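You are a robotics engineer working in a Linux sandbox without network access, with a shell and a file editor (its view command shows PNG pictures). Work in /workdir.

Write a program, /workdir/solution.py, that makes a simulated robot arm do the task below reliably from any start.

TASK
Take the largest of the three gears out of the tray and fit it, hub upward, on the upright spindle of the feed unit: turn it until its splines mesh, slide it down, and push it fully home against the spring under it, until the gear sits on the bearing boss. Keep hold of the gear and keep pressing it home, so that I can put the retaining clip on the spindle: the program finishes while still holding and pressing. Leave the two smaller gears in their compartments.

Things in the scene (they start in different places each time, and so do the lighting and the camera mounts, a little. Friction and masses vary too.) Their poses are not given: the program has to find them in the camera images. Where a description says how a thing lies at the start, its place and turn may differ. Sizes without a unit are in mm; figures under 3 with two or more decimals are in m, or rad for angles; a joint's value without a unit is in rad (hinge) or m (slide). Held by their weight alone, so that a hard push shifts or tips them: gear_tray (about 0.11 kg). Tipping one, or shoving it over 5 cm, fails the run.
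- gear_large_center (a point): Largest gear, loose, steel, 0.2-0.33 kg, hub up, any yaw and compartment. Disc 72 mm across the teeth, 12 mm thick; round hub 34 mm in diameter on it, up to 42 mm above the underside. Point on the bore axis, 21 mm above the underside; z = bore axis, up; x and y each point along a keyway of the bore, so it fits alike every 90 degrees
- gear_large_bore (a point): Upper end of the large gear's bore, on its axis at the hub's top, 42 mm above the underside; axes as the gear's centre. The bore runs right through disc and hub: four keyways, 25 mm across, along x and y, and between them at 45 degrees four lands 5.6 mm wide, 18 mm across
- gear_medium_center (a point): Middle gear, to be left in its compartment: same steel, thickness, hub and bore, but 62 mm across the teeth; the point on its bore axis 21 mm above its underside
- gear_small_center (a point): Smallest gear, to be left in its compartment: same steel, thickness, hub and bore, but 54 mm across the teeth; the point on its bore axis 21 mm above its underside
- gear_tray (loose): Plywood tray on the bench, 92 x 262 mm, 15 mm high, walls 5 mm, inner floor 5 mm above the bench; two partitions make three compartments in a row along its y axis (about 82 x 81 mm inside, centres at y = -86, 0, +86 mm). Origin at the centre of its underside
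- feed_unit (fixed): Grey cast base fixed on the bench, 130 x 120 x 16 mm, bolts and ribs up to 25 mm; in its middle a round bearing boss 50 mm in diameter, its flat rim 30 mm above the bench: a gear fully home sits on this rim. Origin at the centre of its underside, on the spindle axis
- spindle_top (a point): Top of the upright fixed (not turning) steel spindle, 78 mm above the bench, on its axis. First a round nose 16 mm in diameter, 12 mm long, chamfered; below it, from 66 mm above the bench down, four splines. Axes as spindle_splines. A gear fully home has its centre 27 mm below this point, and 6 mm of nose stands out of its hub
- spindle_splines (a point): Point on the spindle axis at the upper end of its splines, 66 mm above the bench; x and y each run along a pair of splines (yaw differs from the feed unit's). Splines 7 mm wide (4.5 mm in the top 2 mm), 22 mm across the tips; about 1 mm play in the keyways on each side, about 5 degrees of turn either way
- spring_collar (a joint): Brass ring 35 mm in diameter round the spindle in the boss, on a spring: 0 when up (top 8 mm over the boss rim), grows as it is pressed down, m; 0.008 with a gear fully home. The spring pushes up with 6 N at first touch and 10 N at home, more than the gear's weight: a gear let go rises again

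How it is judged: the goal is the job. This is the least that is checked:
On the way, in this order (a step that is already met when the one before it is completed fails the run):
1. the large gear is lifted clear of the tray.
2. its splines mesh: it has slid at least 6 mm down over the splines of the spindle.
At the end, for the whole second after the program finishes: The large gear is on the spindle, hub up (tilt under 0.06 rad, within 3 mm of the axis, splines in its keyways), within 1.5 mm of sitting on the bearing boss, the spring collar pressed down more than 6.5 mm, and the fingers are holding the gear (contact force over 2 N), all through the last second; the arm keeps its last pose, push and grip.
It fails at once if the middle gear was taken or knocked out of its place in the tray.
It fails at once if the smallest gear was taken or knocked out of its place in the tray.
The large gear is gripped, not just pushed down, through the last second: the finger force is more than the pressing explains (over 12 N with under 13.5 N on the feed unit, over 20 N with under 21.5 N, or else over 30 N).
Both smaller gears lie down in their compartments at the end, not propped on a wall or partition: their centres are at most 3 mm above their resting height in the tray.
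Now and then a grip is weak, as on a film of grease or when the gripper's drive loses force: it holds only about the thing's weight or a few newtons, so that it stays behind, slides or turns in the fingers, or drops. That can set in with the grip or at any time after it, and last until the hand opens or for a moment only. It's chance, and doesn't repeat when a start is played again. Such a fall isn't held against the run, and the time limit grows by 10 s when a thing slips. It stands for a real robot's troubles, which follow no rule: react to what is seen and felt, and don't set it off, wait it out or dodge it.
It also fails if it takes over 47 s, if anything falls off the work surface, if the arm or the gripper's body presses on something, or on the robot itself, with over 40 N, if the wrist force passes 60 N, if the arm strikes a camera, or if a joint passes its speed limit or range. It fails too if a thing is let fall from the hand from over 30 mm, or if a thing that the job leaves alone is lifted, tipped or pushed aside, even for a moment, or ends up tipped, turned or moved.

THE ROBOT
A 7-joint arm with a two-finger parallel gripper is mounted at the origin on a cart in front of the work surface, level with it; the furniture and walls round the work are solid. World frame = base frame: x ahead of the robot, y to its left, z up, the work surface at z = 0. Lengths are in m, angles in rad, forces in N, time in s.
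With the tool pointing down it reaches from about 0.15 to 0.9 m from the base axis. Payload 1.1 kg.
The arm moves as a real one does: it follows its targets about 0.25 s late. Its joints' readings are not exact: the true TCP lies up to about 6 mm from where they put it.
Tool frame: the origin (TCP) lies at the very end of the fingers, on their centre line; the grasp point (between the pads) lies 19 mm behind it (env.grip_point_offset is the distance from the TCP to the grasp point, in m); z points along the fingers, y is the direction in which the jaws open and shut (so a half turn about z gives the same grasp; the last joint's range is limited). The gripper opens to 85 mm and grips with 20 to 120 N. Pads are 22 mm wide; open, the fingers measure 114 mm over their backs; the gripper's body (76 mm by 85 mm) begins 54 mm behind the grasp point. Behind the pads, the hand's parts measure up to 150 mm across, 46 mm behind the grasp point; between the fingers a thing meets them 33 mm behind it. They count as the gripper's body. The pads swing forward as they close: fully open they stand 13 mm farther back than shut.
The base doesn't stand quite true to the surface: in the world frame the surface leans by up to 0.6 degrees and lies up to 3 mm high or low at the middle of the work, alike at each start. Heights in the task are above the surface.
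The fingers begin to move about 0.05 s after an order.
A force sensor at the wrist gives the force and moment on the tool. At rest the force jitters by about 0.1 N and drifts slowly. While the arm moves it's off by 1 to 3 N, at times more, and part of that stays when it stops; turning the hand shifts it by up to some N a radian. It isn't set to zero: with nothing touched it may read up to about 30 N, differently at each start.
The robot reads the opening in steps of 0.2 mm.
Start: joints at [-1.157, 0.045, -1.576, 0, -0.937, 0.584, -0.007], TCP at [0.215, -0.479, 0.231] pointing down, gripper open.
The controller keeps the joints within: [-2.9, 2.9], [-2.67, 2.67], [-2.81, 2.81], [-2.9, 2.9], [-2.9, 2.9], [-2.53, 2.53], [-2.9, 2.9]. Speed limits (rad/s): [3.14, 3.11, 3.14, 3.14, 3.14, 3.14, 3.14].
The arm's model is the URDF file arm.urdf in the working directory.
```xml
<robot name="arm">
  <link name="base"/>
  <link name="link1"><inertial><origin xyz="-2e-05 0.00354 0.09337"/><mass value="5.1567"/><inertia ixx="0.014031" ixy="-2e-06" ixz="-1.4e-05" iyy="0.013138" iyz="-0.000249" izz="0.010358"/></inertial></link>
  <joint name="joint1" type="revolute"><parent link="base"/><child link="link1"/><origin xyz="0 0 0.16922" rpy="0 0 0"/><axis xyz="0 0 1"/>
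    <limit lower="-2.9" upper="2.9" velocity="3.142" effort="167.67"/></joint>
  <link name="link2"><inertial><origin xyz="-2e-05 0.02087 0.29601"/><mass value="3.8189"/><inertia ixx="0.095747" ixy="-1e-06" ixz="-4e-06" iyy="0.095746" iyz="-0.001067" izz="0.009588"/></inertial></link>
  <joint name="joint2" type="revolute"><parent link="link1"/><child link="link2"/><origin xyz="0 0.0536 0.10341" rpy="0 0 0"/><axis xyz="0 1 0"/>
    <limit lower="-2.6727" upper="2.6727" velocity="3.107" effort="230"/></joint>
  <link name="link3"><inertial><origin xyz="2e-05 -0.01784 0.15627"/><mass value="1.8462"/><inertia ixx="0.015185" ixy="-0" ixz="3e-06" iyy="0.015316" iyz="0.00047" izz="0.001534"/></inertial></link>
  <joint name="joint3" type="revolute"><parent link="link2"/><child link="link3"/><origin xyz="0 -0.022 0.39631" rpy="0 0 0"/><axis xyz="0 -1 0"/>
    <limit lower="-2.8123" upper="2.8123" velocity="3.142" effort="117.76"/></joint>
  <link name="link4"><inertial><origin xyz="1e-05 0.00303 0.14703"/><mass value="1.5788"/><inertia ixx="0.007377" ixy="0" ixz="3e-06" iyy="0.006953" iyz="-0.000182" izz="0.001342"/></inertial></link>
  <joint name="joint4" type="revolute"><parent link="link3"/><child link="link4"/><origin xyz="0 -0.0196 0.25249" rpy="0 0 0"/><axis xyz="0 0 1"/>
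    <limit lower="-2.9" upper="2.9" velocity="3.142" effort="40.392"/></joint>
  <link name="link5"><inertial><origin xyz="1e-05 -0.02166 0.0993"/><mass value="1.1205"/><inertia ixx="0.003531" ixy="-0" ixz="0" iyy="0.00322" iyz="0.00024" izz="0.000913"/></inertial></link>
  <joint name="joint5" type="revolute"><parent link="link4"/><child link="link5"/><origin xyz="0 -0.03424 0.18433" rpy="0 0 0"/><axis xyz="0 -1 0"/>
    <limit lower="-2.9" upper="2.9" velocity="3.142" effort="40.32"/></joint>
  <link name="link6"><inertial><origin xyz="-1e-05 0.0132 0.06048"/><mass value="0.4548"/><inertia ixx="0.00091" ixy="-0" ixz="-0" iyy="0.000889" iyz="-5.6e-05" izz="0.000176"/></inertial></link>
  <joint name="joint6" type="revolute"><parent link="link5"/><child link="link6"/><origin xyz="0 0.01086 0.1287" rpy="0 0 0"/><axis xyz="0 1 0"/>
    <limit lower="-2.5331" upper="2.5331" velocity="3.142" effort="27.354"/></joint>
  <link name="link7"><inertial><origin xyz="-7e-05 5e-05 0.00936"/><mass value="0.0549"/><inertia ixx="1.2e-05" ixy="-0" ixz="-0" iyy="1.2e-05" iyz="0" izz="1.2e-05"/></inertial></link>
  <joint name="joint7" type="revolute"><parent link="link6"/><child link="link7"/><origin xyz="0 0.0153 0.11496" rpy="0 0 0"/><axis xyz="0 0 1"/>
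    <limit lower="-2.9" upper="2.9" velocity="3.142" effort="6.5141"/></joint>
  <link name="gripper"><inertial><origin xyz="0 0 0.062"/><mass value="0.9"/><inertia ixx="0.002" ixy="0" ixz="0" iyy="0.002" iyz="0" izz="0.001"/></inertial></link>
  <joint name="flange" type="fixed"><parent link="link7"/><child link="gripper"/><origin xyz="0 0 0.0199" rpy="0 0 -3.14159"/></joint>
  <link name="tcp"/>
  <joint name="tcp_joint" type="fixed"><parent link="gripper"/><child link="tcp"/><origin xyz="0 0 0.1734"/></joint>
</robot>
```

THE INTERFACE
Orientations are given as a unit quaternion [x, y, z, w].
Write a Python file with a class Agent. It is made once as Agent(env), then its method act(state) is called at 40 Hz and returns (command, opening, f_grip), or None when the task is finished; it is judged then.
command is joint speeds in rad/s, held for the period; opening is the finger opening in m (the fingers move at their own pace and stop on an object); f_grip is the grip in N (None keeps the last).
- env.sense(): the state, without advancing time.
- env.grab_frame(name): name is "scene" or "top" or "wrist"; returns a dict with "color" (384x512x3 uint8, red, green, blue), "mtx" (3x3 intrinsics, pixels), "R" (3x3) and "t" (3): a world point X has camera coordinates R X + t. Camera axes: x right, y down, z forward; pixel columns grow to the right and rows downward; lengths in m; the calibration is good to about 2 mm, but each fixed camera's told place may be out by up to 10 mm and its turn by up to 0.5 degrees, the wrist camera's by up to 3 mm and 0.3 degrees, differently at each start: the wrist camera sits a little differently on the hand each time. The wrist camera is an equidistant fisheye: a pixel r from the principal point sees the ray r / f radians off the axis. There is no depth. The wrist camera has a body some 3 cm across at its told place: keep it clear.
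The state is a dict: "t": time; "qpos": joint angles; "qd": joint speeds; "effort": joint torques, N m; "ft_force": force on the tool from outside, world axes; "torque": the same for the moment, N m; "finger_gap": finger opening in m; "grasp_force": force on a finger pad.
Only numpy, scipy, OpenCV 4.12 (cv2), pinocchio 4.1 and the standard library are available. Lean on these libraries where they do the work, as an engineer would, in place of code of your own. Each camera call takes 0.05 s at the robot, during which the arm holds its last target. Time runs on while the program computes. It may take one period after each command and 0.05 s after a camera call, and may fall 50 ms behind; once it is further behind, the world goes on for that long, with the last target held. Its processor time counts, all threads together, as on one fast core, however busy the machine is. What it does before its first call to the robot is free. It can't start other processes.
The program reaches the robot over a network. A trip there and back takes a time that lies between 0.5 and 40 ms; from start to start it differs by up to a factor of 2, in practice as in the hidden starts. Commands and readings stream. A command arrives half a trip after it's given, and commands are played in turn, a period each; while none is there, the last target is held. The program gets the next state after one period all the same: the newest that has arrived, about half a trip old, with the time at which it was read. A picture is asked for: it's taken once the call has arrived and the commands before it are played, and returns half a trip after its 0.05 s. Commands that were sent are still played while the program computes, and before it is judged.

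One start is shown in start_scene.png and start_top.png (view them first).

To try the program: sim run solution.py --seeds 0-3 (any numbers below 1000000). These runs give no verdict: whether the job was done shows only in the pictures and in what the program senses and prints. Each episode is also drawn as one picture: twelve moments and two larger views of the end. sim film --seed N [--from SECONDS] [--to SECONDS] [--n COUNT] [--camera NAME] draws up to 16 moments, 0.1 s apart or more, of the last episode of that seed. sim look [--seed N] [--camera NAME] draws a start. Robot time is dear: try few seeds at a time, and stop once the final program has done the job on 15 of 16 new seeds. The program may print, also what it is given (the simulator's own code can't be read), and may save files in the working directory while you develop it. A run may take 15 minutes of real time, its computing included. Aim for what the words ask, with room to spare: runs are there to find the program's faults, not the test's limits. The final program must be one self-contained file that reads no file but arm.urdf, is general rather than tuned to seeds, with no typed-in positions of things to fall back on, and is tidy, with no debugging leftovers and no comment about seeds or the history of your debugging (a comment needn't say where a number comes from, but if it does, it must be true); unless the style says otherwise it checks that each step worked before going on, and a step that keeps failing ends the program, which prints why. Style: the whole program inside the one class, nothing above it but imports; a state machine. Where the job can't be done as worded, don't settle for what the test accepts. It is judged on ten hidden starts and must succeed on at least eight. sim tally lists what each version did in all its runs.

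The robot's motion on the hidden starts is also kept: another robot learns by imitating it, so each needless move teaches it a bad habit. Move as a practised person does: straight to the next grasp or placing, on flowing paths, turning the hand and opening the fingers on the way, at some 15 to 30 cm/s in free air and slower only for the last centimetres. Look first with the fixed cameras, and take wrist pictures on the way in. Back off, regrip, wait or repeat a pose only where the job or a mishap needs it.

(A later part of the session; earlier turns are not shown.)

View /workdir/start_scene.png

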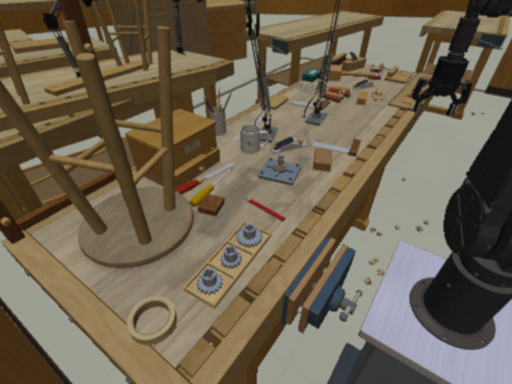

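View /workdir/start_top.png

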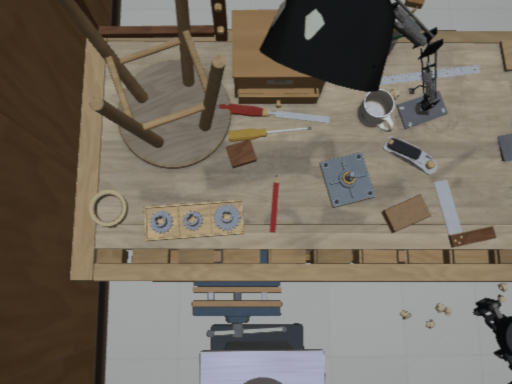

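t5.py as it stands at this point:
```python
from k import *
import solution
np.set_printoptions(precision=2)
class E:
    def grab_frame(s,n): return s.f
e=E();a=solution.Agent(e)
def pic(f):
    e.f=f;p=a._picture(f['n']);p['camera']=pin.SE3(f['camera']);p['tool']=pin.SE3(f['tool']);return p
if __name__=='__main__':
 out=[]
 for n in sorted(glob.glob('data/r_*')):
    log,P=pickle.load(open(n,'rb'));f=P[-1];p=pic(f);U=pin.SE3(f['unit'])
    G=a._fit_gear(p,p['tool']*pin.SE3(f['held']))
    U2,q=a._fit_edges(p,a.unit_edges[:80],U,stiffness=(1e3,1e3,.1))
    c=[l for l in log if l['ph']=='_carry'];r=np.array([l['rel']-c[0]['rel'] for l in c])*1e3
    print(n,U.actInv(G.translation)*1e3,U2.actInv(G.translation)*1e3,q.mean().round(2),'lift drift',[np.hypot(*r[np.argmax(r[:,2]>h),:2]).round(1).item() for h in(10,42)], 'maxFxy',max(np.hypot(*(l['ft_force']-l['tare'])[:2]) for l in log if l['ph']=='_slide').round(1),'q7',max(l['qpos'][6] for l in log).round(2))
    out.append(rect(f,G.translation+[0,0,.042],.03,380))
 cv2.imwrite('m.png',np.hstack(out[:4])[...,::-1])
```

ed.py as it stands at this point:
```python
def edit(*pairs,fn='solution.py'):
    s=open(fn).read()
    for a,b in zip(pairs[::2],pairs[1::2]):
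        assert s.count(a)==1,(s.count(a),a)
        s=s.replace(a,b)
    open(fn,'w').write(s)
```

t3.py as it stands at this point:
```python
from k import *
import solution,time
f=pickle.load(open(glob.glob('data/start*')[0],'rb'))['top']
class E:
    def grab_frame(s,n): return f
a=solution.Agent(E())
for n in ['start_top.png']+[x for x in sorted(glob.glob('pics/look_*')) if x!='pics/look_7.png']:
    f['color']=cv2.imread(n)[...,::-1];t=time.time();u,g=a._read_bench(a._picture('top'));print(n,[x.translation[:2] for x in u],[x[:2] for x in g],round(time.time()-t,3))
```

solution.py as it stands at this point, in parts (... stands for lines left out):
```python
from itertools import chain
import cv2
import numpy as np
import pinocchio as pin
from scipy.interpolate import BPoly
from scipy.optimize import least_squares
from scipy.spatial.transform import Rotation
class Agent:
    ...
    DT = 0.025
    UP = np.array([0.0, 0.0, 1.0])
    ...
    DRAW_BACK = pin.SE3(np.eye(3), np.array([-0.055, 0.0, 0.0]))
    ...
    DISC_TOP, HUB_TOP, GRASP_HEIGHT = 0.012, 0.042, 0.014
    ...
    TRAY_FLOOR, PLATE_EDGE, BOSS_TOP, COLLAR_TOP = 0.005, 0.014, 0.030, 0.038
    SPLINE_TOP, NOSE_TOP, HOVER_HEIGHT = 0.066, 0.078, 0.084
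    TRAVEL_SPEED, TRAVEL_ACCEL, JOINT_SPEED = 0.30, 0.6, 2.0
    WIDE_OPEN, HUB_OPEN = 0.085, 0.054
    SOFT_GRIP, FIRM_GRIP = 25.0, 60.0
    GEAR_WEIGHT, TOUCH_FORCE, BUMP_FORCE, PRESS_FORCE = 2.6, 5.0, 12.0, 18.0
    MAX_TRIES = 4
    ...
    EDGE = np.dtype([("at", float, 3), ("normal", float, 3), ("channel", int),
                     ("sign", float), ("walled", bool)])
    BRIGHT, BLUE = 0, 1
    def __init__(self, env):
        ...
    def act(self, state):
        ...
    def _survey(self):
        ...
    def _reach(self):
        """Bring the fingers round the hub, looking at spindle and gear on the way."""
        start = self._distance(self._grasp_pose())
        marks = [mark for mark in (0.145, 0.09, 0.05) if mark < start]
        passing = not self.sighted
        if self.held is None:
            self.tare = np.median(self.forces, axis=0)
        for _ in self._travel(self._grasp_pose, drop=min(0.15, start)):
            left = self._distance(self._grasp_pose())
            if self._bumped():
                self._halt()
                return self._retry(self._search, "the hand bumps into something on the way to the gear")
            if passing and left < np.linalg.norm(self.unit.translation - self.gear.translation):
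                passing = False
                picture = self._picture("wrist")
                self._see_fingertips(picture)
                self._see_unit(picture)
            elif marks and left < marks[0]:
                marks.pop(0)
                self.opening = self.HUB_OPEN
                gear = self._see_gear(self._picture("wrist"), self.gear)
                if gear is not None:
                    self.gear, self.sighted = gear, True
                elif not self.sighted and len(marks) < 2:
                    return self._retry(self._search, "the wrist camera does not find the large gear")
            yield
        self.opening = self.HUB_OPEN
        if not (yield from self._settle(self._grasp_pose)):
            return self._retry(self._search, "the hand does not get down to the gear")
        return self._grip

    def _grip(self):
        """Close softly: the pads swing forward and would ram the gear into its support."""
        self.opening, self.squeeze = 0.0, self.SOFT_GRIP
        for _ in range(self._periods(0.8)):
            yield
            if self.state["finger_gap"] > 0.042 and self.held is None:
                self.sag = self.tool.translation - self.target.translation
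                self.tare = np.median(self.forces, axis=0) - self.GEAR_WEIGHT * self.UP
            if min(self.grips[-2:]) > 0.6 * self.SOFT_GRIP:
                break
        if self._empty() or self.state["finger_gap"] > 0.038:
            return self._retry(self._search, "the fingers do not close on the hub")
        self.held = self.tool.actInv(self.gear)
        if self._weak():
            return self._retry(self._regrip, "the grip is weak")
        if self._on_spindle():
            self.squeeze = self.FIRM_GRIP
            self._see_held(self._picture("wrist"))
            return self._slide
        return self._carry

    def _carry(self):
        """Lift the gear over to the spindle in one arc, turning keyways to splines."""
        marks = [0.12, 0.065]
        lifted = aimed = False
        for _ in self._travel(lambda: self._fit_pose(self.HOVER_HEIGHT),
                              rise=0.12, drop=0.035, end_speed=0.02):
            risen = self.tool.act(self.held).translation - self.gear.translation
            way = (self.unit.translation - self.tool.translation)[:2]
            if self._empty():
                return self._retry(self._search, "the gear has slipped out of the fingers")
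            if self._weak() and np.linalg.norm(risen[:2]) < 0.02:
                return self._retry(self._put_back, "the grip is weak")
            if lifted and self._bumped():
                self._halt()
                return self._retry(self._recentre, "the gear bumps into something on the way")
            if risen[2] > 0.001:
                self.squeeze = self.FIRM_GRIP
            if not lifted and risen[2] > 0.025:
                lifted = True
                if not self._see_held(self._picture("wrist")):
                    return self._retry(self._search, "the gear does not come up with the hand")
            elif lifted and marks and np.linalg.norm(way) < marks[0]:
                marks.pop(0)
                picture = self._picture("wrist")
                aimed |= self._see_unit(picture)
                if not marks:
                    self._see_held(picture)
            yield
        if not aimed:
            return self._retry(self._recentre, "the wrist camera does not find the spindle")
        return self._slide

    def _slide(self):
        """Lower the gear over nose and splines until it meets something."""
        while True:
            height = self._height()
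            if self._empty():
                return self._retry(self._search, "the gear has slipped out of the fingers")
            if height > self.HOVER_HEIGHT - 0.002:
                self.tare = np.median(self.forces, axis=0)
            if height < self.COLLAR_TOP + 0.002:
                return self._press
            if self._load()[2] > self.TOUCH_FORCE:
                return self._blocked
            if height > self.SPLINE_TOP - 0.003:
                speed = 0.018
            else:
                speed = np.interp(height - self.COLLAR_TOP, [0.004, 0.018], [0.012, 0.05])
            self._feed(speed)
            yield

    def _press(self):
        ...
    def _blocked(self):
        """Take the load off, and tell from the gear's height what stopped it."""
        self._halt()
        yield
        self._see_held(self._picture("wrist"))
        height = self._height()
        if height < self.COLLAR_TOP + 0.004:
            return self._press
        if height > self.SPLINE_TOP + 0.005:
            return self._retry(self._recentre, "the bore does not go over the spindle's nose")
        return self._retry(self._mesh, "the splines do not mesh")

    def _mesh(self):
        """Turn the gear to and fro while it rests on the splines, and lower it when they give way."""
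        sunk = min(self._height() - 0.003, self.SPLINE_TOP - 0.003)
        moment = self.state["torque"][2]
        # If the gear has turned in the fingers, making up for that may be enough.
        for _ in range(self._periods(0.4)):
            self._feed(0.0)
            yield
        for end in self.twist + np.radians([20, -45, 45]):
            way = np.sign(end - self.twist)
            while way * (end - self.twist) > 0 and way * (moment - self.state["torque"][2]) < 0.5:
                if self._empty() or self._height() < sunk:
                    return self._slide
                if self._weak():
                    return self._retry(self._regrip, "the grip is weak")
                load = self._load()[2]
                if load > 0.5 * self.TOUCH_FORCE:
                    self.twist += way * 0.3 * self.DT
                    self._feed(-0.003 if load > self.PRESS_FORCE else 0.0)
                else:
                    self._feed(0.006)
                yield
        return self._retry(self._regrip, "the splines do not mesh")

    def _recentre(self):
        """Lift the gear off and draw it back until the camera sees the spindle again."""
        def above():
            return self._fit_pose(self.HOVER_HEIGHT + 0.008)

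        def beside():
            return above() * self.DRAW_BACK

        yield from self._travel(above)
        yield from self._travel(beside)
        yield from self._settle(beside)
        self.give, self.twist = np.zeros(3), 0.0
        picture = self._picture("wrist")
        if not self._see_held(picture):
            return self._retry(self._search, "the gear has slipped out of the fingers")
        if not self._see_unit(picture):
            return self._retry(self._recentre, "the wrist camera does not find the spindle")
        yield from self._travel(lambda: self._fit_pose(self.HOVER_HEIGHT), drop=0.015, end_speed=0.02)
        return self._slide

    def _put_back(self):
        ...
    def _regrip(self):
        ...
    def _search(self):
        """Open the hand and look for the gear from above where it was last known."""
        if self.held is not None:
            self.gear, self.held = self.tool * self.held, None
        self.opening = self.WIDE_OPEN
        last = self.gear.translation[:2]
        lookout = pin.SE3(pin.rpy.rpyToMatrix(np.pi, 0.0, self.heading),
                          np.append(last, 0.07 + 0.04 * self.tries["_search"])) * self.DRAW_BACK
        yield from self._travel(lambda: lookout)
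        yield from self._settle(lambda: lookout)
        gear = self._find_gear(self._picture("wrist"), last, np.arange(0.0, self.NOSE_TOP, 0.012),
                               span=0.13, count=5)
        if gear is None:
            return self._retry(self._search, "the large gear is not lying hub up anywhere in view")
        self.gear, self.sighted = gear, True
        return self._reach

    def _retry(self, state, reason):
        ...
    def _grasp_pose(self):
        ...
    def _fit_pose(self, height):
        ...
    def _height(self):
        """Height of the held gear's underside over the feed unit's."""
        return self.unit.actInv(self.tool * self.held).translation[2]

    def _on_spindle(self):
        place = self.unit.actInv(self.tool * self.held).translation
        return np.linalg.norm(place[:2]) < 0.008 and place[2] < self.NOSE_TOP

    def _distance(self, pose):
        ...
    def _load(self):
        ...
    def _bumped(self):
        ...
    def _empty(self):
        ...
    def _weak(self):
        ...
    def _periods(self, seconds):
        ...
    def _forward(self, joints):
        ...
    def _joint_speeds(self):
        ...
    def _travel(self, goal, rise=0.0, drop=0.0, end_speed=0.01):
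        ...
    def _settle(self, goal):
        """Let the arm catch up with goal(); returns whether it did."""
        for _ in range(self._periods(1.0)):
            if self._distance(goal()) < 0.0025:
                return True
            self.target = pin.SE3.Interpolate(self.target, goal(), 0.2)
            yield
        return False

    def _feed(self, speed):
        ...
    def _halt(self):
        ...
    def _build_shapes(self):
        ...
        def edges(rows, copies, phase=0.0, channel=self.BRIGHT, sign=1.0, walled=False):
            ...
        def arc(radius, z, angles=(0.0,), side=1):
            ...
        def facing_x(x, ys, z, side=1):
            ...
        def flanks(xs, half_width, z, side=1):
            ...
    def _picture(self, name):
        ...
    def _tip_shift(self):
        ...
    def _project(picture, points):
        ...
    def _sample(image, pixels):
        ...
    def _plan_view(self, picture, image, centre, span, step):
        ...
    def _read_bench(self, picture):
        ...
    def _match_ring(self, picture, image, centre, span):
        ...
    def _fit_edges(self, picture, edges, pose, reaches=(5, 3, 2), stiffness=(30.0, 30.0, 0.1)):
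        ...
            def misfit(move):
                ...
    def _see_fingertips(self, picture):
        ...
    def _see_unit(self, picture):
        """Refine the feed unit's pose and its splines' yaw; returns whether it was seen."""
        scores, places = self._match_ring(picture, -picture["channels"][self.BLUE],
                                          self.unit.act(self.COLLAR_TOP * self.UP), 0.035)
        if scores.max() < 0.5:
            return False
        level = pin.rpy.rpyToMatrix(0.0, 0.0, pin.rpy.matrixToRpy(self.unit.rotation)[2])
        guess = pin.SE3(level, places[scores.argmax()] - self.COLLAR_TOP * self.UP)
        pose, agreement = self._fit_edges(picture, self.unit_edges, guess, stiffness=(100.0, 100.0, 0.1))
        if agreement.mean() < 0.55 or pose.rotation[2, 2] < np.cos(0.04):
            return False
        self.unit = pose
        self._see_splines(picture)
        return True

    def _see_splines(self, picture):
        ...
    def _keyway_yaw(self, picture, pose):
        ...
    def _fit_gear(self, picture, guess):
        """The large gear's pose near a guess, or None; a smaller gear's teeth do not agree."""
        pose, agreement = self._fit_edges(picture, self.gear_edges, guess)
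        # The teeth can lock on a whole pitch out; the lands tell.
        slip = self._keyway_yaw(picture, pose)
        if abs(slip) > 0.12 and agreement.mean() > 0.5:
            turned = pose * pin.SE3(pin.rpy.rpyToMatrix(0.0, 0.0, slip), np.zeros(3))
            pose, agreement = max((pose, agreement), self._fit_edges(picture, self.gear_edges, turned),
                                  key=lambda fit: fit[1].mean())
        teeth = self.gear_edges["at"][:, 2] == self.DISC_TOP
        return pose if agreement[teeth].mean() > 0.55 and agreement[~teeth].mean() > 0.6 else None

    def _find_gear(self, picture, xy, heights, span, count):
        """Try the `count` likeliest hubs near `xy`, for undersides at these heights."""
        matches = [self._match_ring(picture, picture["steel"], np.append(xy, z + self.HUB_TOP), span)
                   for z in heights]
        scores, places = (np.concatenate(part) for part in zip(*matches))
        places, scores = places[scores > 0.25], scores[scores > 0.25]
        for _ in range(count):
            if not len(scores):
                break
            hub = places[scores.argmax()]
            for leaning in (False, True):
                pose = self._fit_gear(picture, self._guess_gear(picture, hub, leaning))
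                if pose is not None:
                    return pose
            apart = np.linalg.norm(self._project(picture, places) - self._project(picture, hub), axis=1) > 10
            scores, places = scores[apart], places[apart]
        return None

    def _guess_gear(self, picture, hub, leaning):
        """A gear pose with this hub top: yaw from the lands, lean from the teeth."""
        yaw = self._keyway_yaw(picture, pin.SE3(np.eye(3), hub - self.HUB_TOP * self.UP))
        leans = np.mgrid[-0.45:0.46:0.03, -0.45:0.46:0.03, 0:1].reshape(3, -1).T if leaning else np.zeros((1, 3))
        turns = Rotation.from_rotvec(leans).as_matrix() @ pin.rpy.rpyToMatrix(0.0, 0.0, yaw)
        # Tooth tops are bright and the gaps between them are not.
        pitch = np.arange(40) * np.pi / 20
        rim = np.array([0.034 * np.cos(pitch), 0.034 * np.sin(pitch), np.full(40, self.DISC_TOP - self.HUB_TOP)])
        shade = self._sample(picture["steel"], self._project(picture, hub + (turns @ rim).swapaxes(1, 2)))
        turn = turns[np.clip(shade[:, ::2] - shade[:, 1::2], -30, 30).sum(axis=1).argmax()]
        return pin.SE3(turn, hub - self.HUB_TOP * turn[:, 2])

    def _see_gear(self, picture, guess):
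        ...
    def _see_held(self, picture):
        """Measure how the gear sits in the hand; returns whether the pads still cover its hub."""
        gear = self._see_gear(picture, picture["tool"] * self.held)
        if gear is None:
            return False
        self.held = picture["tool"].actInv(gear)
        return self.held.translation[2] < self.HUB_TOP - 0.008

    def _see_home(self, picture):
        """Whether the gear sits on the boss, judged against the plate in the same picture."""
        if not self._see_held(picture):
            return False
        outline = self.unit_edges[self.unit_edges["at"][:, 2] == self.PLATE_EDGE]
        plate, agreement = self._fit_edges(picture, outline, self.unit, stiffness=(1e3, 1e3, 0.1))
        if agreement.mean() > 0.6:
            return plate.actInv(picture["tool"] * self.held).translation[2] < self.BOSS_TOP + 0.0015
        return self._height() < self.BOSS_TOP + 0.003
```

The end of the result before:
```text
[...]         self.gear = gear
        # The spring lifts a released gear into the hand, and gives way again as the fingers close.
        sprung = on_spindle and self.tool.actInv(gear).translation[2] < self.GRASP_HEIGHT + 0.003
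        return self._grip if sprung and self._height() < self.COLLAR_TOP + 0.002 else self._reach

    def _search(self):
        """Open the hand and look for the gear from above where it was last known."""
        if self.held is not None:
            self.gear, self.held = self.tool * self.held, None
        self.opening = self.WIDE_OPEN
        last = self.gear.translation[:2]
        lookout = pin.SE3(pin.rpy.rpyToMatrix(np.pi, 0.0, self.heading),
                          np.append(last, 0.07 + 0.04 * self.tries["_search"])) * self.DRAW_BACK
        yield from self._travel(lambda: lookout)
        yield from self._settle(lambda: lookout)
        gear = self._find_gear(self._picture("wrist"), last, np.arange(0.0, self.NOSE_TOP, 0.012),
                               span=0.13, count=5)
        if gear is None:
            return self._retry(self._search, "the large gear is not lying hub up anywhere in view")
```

```bash
cd /workdir; cp data/r_63326294.pkl data/drop_c.pkl; cat > t6.py <<'E'
from t5 import *
o=a._fit_edges;t=a.gear_edges['at'][:,2]==.012
def fe(p,e,g,*x,**k):
    T,q=o(p,e,g,*x,**k)
    if q.mean()>.35: print('   ',g.translation*1e3,np.degrees(pin.rpy.matrixToRpy(g.rotation)),'->',T.translation*1e3,np.degrees(pin.rpy.matrixToRpy(T.rotation)),q[e['at'][:,2]==.012].mean(),q[e['at'][:,2]!=.012].mean())
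    return T,q
a._fit_edges=fe
log,P=pickle.load(open('data/drop_c.pkl','rb'))
for f in P:
    if 7<f['time']<10:
        p=pic(f);T=a._find_gear(p,np.array([.55,.10]),np.arange(0,.078,.012),.13,5);print(f['ph'],None if T is None else T.translation)
E
python3 t6.py
```

```text
    [556.  88.   0.] [ 0.   -0.   36.83] -> [556.23  95.64  -2.31] [ 7.25 -6.02 41.06] 0.19047619047619047 0.7666666666666667
    [554.77 103.97   3.17] [ 19.19 -11.8   34.83] -> [552.65 103.82  -1.49] [19.42 -8.73 38.87] 0.375 0.8775510204081632
_search None
    [548. 153.   0.] [ 0.   -0.   16.77] -> [546.96 134.73  15.07] [-10.84   4.76  14.51] 0.696969696969697 0.9615384615384616
_search [0.55 0.13 0.02]
    [548. 152.   0.] [ 0.   -0.   16.44] -> [546.69 134.63  14.79] [-11.1    5.05  14.42] 0.6875 0.9615384615384616
_reach [0.55 0.13 0.01]
    [555.  84.  24.] [ 0.   -0.   36.79] -> [554.73  82.5    0.35] [ 0.06 -0.02 35.79] -- 1.0
    [567.4   86.48  25.95] [ -7.74 -15.78  37.86] -> [569.29  87.92  16.28] [ -8.64 -19.82  41.1 ] 0.16666666666666666 0.7941176470588235
    [547. 146.   0.] [ 0.   -0.   15.51] -> [547.03 142.28   4.39] [-2.82  0.77 14.14] 0.10526315789473684 0.8571428571428571
    [545.75 136.02   1.22] [-12.83   5.29  14.91] -> [545.91 134.12  12.73] [-11.1    5.01  14.36] 0.8518518518518519 0.9863013698630136
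_reach [0.55 0.13 0.01]
    [555.  83.  12.] [ 0.  -0.  36.1] -> [555.95  84.42   6.26] [ 0.93 -2.47 35.94] 0.1111111111111111 0.8823529411764706
    [543.81  86.73  13.69] [13.4   9.37 37.21] -> [545.58  85.27   7.59] [10.8   9.1  35.46] 0.1111111111111111 0.7868852459016393
    [546. 146.   0.] [ 0.   -0.   14.82] -> [546.93 141.34   6.68] [-2.99  1.1  14.34] 0.058823529411764705 0.859375
    [546.   136.02   1.2 ] [-13.31   3.49  14.41] -> [546.   133.77  13.2 ] [-11.08   5.13  14.37] 0.9166666666666666 0.9726027397260274
_reach [0.55 0.13 0.01]
```

```bash
cd /workdir; python3 - <<'E'
from ed import edit
s=open('solution.py').read()
a=s.index('    def _guess_gear(self');b=s.index('        # Tooth tops are bright')
s=s[:a]+'''    def _lean_gear(self, picture, level):
        """A guess for a gear that may be propped up: place from the hub's top, lean from the teeth."""
        hub_edges = self.gear_edges[self.gear_edges["at"][:, 2] == self.HUB_TOP]
        pose, _ = self._fit_edges(picture, hub_edges, level, stiffness=(3.0, 3.0, 0.1))
        hub, yaw = pose.act(self.HUB_TOP * self.UP), pin.rpy.matrixToRpy(pose.rotation)[2]
        leans = np.mgrid[-0.45:0.46:0.03, -0.45:0.46:0.03, 0:1].reshape(3, -1).T
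        turns = Rotation.from_rotvec(leans).as_matrix() @ pin.rpy.rpyToMatrix(0.0, 0.0, yaw)
'''+s[b:]
open('solution.py','w').write(s)
edit('''            for leaning in (False, True):
                pose = self._fit_gear(picture, self._guess_gear(picture, hub, leaning))
                if pose is not None:
                    return pose
''','''            level = pin.SE3(np.eye(3), hub - self.HUB_TOP * self.UP)
            level.rotation = pin.rpy.rpyToMatrix(0.0, 0.0, self._keyway_yaw(picture, level))
            pose = self._fit_gear(picture, level)
            if pose is None:
                pose = self._fit_gear(picture, self._lean_gear(picture, level))
            if pose is not None and pose.translation[2] > -0.01:
                return pose
''',
'agreement[teeth].mean() > 0.55 and agreement[~teeth].mean() > 0.6','agreement[teeth].mean() > 0.55 and agreement[~teeth].mean() > 0.72',
'''                if not self._see_held(self._picture("wrist")):
                    return self._retry(self._search, "the gear does not come''','''                self._see_held(self._picture("wrist"))
                if self.held.translation[2] > self.HUB_TOP - 0.008:
                    return self._retry(self._put_back, "the gear does not come''',
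'''        if not self._see_held(picture):
            return self._retry(self._search, "the gear has slipped out of the fingers")
''','''        if self._empty():
            return self._retry(self._search, "the gear has slipped out of the fingers")
        self._see_held(picture)
''',
'returns whether the pads still cover its hub.','returns whether it was seen.',
'        return self.held.translation[2] < self.HUB_TOP - 0.008\n','        return True\n',
'''        self._halt()
        yield
        self._see_held(self._picture("wrist"))
        rest =''','''        self.target = self.tool.copy()
        yield
        self._see_held(self._picture("wrist"))
        rest =''',
'self.tool.act(self.held).translation','(self.tool * self.held).translation',
'''        """Take the load off, and tell''','''        """Stop pushing, and tell''',
'sunk = min(self._height() - 0.003, self.SPLINE_TOP - 0.003)','sunk = min(self._height(), self.SPLINE_TOP) - 0.003')
E
python3 - <<'E'
from t5 import *
rng=np.random.default_rng(0)
for n in ['data/drop_a.pkl','data/drop_b.pkl','data/drop_c.pkl']:
    log,P=pickle.load(open(n,'rb'))
    for f in P:
        if f['ph']=='_search':
            p=pic(f);print(n,[(lambda T:None if T is None else (T.translation*1e3).round().tolist())(a._find_gear(p,f['tool'][:2,3]+rng.uniform(-.03,.03,2),np.arange(0,.078,.012),.13,5)) for i in range(5)])
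E
for s in $(seq 20 39); do sim look --seed $s --camera top >/dev/null; done; python3 t3.py | sed 's/array//g'
```

```text
data/drop_a.pkl [None, None, None, None, None]
data/drop_a.pkl [None, None, None, None, None]
data/drop_a.pkl [None, None, None, None, None]
data/drop_a.pkl [None, None, None, None, None]
data/drop_a.pkl [None, None, None, None, None]
data/drop_b.pkl [[572.0, -147.0, 2.0], [572.0, -147.0, 2.0], [572.0, -147.0, 2.0], [572.0, -147.0, 2.0], [572.0, -147.0, 2.0]]
data/drop_c.pkl [[557.0, 108.0, -5.0], None, None, None, None]
data/drop_c.pkl [[547.0, 135.0, 15.0], [547.0, 135.0, 15.0], [547.0, 135.0, 15.0], [547.0, 135.0, 15.0], [547.0, 135.0, 15.0]]
start_top.png [([ 0.5528, -0.2315])] [([0.4513, 0.1788]), ([0.4489, 0.2606]), ([0.4576, 0.0885])] 0.109
pics/look_1.png [([ 0.5761, -0.1806])] [([0.4987, 0.1237]), ([0.513 , 0.0433]), ([0.48  , 0.2088])] 0.082
pics/look_10.png [([ 0.5412, -0.2384])] [([ 0.5299, -0.0308]), ([0.5025, 0.1375]), ([0.5138, 0.0525])] 0.079
pics/look_11.png [([ 0.5871, -0.2497])] [([0.5062, 0.0913]), ([0.5321, 0.173 ]), ([0.475 , 0.0125])] 0.082
pics/look_12.png [([ 0.5118, -0.2161])] [([0.5205, 0.0208]), ([0.5025, 0.1088]), ([0.4855, 0.1903])] 0.082
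pics/look_13.png [([ 0.4835, -0.164 ])] [([0.4737, 0.228 ]), ([0.458 , 0.0635]), ([0.465 , 0.1437])] 0.085
pics/look_14.png [([ 0.4881, -0.1644])] [([0.4738, 0.1537]), ([0.465 , 0.2387]), ([0.485 , 0.0725])] 0.082
pics/look_15.png [([ 0.5374, -0.1837])] [([0.4962, 0.1263]), ([0.483 , 0.0423]), ([0.5139, 0.2065])] 0.084
pics/look_16.png [([ 0.5357, -0.1279])] [([0.5155, 0.3035]), ([0.495 , 0.2238]), ([0.4725, 0.1363])] 0.081
pics/look_17.png [([ 0.5268, -0.1789])] [([0.4755, 0.1815]), ([0.4925, 0.2638]), ([0.4525, 0.1012])] 0.084
pics/look_18.png [([ 0.5739, -0.08  ])] [([0.5238, 0.0725]), ([0.505, 0.155]), ([0.493 , 0.2403])] 0.104
pics/look_19.png [([ 0.5712, -0.145 ])] [([0.4932, 0.2754]), ([0.505 , 0.1925]), ([0.5113, 0.1085])] 0.13
pics/look_2.png [([ 0.55  , -0.1585])] [([0.5363, 0.1337]), ([0.5106, 0.2169]), ([0.5575, 0.0525])] 0.082
pics/look_20.png [([ 0.5173, -0.1268])] [([0.5067, 0.237 ]), ([0.4713, 0.0713]), ([0.49  , 0.1512])] 0.082
pics/look_21.png [([ 0.5607, -0.2107])] [([0.4629, 0.2432]), ([0.4476, 0.162 ]), ([0.435 , 0.0775])] 0.082
pics/look_22.png [([ 0.6015, -0.2185])] [([0.5258, 0.1488]), ([0.5444, 0.0619]), ([0.5088, 0.2313])] 0.087
pics/look_23.png [([ 0.5722, -0.1686])] [([0.485 , 0.1662]), ([0.4962, 0.08  ]), ([0.4787, 0.2487])] 0.081
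pics/look_24.png [([ 0.5222, -0.2634])] [([0.4588, 0.0913]), ([0.4738, 0.1775]), ([0.4513, 0.0125])] 0.08
pics/look_25.png [([ 0.5162, -0.2288])] [([0.5087, 0.0262]), ([0.4988, 0.1945]), ([0.5023, 0.1079])] 0.078
pics/look_26.png [([ 0.5587, -0.2689])] [([0.4757, 0.1517]), ([0.4725, 0.0675]), ([0.4825, 0.2338])] 0.083
pics/look_27.png [([ 0.6219, -0.233 ])] [([0.5126, 0.1466]), ([ 0.49  , -0.0225]), ([0.5035, 0.0634])] 0.08
pics/look_3.png [([ 0.5413, -0.2132])] [([0.4744, 0.2419]), ([0.4979, 0.1585]), ([0.5125, 0.0787])] 0.08
pics/look_4.png [([ 0.4919, -0.1709])] [([0.4655, 0.1815]), ([0.459, 0.098]), ([0.4662, 0.2663])] 0.081
pics/look_5.png [([ 0.4858, -0.1171])] [([0.5242, 0.0845]), ([0.5149, 0.247 ]), ([0.5181, 0.1669])] 0.082
pics/look_6.png [([ 0.5731, -0.25  ])] [([0.5408, 0.221 ]), ([0.51  , 0.0587]), ([0.5262, 0.136 ])] 0.082
pics/look_8.png [([ 0.5946, -0.152 ])] [([0.4956, 0.2069]), ([0.4705, 0.039 ]), ([0.485 , 0.1237])] 0.08
pics/look_9.png [([ 0.5608, -0.2394])] [([0.5087, 0.2538]), ([0.5033, 0.1682]), ([0.495 , 0.0825])] 0.083
```

```bash
cd /workdir; python3 - <<'E'
from ed import edit
edit('''        teeth = self.gear_edges["at"][:, 2] == self.DISC_TOP
        return pose if agreement[teeth].mean() > 0.55 and agreement[~teeth].mean() > 0.72 else None
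''','''        on_disc = self.gear_edges["at"][:, 2] == self.DISC_TOP
        teeth, hub = agreement[on_disc], agreement[~on_disc]
        lowest = pose.translation[2] - 0.036 * np.linalg.norm(pose.rotation[:2, 2])
        if teeth.sum() >= 20 and teeth.mean() > 0.55 and hub.mean() > 0.72 and lowest > -0.01:
            return pose
        return None
''','if pose is not None and pose.translation[2] > -0.01:','if pose is not None:',
'''        last = self.gear.translation[:2]
        lookout = pin.SE3(pin.rpy.rpyToMatrix(np.pi, 0.0, self.heading),
                          np.append(last, 0.07 + 0.04 * self.tries["_search"])) * self.DRAW_BACK
''','''        last, tries = self.gear.translation[:2], self.tries["_search"]
        lookout = pin.SE3(pin.rpy.rpyToMatrix(np.pi, 0.0, self.heading), np.append(last, 0.10 + 0.03 * tries))
        if tries % 2 == 0:
            lookout = lookout * self.DRAW_BACK
''')
E
python3 - <<'E'
from t5 import *
rng=np.random.default_rng(0)
for n in ['data/drop_a.pkl','data/drop_b.pkl','data/drop_c.pkl','data/r_65185982.pkl']:
    log,P=pickle.load(open(n,'rb'))
    for f in P:
        if f['ph']=='_search':
            p=pic(f);print(n,[(lambda T:None if T is None else (T.translation*1e3).round().tolist())(a._find_gear(p,f['tool'][:2,3]+rng.uniform(-.03,.03,2),np.arange(0,.078,.012),.13,5)) for i in range(5)])
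t=a.gear_edges['at'][:,2]==.012
for n in sorted(glob.glob('data/r_*')):
    log,P=pickle.load(open(n,'rb'));o=[];a.sighted=False
    for f in P[3:]:
        if f['ph'] not in('_reach','_carry','_press'): continue
        p=pic(f);T=a._see_gear(p,pin.SE3(f['gear']) if f['ph']=='_reach' else p['tool']*pin.SE3(f['held']));a.sighted=True
        o.append(None if T is None else int(a._fit_edges(p,a.gear_edges,T)[1][t].sum()))
    print(o)
E
sim run solution.py --seeds 100-107
```

```text
data/drop_a.pkl [None, None, None, None, None]
data/drop_a.pkl [None, None, None, None, None]
data/drop_a.pkl [None, None, None, None, None]
data/drop_a.pkl [None, None, None, None, None]
data/drop_a.pkl [None, None, None, None, None]
data/drop_b.pkl [[572.0, -147.0, 2.0], [572.0, -147.0, 2.0], [572.0, -147.0, 2.0], [572.0, -147.0, 2.0], [572.0, -147.0, 2.0]]
data/drop_c.pkl [None, None, None, None, None]
data/drop_c.pkl [[547.0, 135.0, 15.0], [547.0, 135.0, 15.0], [547.0, 135.0, 15.0], [547.0, 135.0, 15.0], [547.0, 135.0, 15.0]]
data/r_65185982.pkl [[644.0, -238.0, 41.0], [644.0, -238.0, 41.0], [644.0, -238.0, 41.0], [644.0, -238.0, 41.0], [644.0, -238.0, 41.0]]
[27, 23, 23, None, 19, None]
[30, 30, 24, 22]
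[29, 25, 23, 19, 22, 23, 21, 22, None, None, None, None]
[26, 26, 24, 24, 23, 23, 24, 24]
[26, 23, 22, 23, 22, 22, 21, 21]
[None, 31, 27, 28, 27, 27, 27, 23, 23]
[28, 25, 24, 23, 23, 23, 23, 23]
seed 100: ran (13.4 s, 0.14 s of it while the program computed)
  peaks (forces smoothed over 0.04 s; joint_speed as a share of its limit): {'wrist_N': 15.69, 'joint_speed': 0.32}
  printed:
    Gear home: pressing with 18 N, gripping with 64 N.
seed 101: ran (11.09 s, 0.06 s of it while the program computed)
  peaks (forces smoothed over 0.04 s; joint_speed as a share of its limit): {'wrist_N': 15.32, 'joint_speed': 0.26}
  printed:
    Gear home: pressing with 18 N, gripping with 64 N.
seed 102: ran (11.97 s, 0.33 s of it while the program computed)
  peaks (forces smoothed over 0.04 s; joint_speed as a share of its limit): {'wrist_N': 16.85, 'joint_speed': 0.32}
  printed:
    Gear home: pressing with 18 N, gripping with 61 N.
seed 103: ran (12.87 s, 0.28 s of it while the program computed)
  peaks (forces smoothed over 0.04 s; joint_speed as a share of its limit): {'wrist_N': 16.39, 'joint_speed': 0.27}
  printed:
    Gear home: pressing with 18 N, gripping with 64 N.
seed 104: ran (11.53 s)
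  peaks (forces smoothed over 0.04 s; joint_speed as a share of its limit): {'wrist_N': 16.45, 'joint_speed': 0.34}
  printed:
    Gear home: pressing with 18 N, gripping with 63 N.
seed 105: ran (11.53 s, 0.31 s of it while the program computed)
  peaks (forces smoothed over 0.04 s; joint_speed as a share of its limit): {'wrist_N': 16.38, 'joint_speed': 0.31}
  printed:
    Gear home: pressing with 18 N, gripping with 64 N.
seed 106: ran (11.54 s)
  peaks (forces smoothed over 0.04 s; joint_speed as a share of its limit): {'wrist_N': 16.73, 'joint_speed': 0.3}
  printed:
    Gear home: pressing with 18 N, gripping with 61 N.
seed 107: ran (11.8 s)
  peaks (forces smoothed over 0.04 s; joint_speed as a share of its limit): {'wrist_N': 15.63, 'joint_speed': 0.33}
  printed:
    Gear home: pressing with 18 N, gripping with 64 N.
seed 100 drawn, picture: /workdir/pics/film_32_100.png
seed 101 drawn, picture: /workdir/pics/film_32_101.png
seed 102 drawn, picture: /workdir/pics/film_32_102.png
seed 103 drawn, picture: /workdir/pics/film_32_103.png
seed 104 drawn, picture: /workdir/pics/film_32_104.png
seed 105 drawn, picture: /workdir/pics/film_32_105.png
seed 106 drawn, picture: /workdir/pics/film_32_106.png
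seed 107 drawn, picture: /workdir/pics/film_32_107.png
8 run
```

```bash
cd /workdir; python3 - <<'E'
import re
s=open('solution.py').read()
s,n=re.subn(r'([\w.]+\["at"\]\[:, 2\]) == (self\.\w+)',r'np.isclose(\1, \2)',s);print(n)
s=s.replace('[(np.isclose(edges["at"][:, 2], self.PLATE_EDGE)) &','[np.isclose(edges["at"][:, 2], self.PLATE_EDGE) &')
open('solution.py','w').write(s)
E
cat > t7.py <<'E'
from t5 import *
rng=np.random.default_rng(0)
t=np.isclose(a.gear_edges['at'][:,2],.012)
for n in sorted(glob.glob('data/r_*')):
    log,P=pickle.load(open(n,'rb'));o=[];a.sighted=False
    for f in P[3:]:
        if f['ph'] not in('_reach','_carry','_press'): continue
        p=pic(f);T=a._see_gear(p,pin.SE3(f['gear']) if f['ph']=='_reach' else p['tool']*pin.SE3(f['held']));a.sighted=True
        if T is None: o.append(None);continue
        q=a._fit_edges(p,a.gear_edges,T)[1];o.append('%d,%.2f,%.2f'%(q[t].sum(),q[t].mean(),q[~t].mean()))
    print(*o)
o=a._fit_edges;L=[]
def fe(p,e,g,*x,**k):
    T,q=o(p,e,g,*x,**k)
    if e is a.gear_edges and q[~t].mean()>.6 and q[t].sum()>8: L.append((int(q[t].sum()),round(float(q[t].mean()),2),round(float(q[~t].mean()),2),*(T.translation*100).round().tolist()))
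    return T,q
a._fit_edges=fe
for n in ['data/drop_a.pkl','data/drop_b.pkl','data/drop_c.pkl','data/r_65185982.pkl']:
    log,P=pickle.load(open(n,'rb'))
    for f in P:
        if f['ph']=='_search':
            L.clear();p=pic(f);print(n,[a._find_gear(p,f['tool'][:2,3]+rng.uniform(-.03,.03,2),np.arange(0,.078,.012),.13,5) is not None for i in range(6)],sorted(set(L))[-3:])
E
python3 t7.py
```

```text
4
44,0.88,0.84 41,0.91,1.00 39,0.93,1.00 32,0.78,1.00 32,0.80,1.00 31,0.76,1.00
41,0.85,0.98 41,0.95,0.98 37,0.90,1.00 34,0.83,1.00
46,0.94,1.00 41,0.93,1.00 37,0.93,1.00 34,0.83,1.00 38,0.75,0.98 39,0.89,1.00 36,0.90,1.00 36,0.86,0.98 31,0.78,1.00 32,0.80,1.00 32,0.80,0.88 32,0.80,0.86
39,0.80,1.00 39,0.93,0.98 35,0.85,1.00 34,0.81,1.00 34,0.83,1.00 34,0.83,1.00 35,0.83,0.91 35,0.83,0.93
42,0.86,0.98 40,0.89,0.98 39,0.93,1.00 37,0.86,0.98 36,0.84,0.98 36,0.84,0.98 36,0.84,0.88 36,0.84,0.88
None 43,0.93,0.98 39,0.91,0.98 37,0.86,1.00 37,0.86,1.00 37,0.86,1.00 40,1.00,1.00 35,0.85,0.92 35,0.85,0.92
45,0.90,1.00 40,0.89,1.00 37,0.88,1.00 34,0.83,1.00 34,0.83,1.00 34,0.83,1.00 34,0.83,0.92 34,0.83,0.92
data/drop_a.pkl [False, False, False, False, False, False] [(21, 0.44, 0.8, 50.0, 12.0, -1.0), (21, 0.45, 0.77, 50.0, 12.0, -1.0), (22, 0.47, 0.75, 50.0, 12.0, -1.0)]
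data/drop_a.pkl [False, False, False, False, False, False] []
data/drop_a.pkl [False, False, False, False, False, False] []
data/drop_a.pkl [False, False, False, False, False, False] []
data/drop_a.pkl [False, False, False, False, False, False] []
data/drop_b.pkl [True, True, True, True, True, True] [(45, 0.98, 1.0, 57.0, -15.0, 0.0)]
data/drop_c.pkl [False, False, False, False, False, False] []
data/drop_c.pkl [True, True, True, True, True, True] [(39, 0.75, 1.0, 55.0, 13.0, 2.0), (39, 0.76, 0.98, 55.0, 13.0, 1.0), (40, 0.77, 1.0, 55.0, 13.0, 1.0)]
data/r_65185982.pkl [True, True, True, True, True, True] [(40, 1.0, 1.0, 64.0, -24.0, 4.0), (41, 1.0, 1.0, 64.0, -24.0, 4.0)]
```

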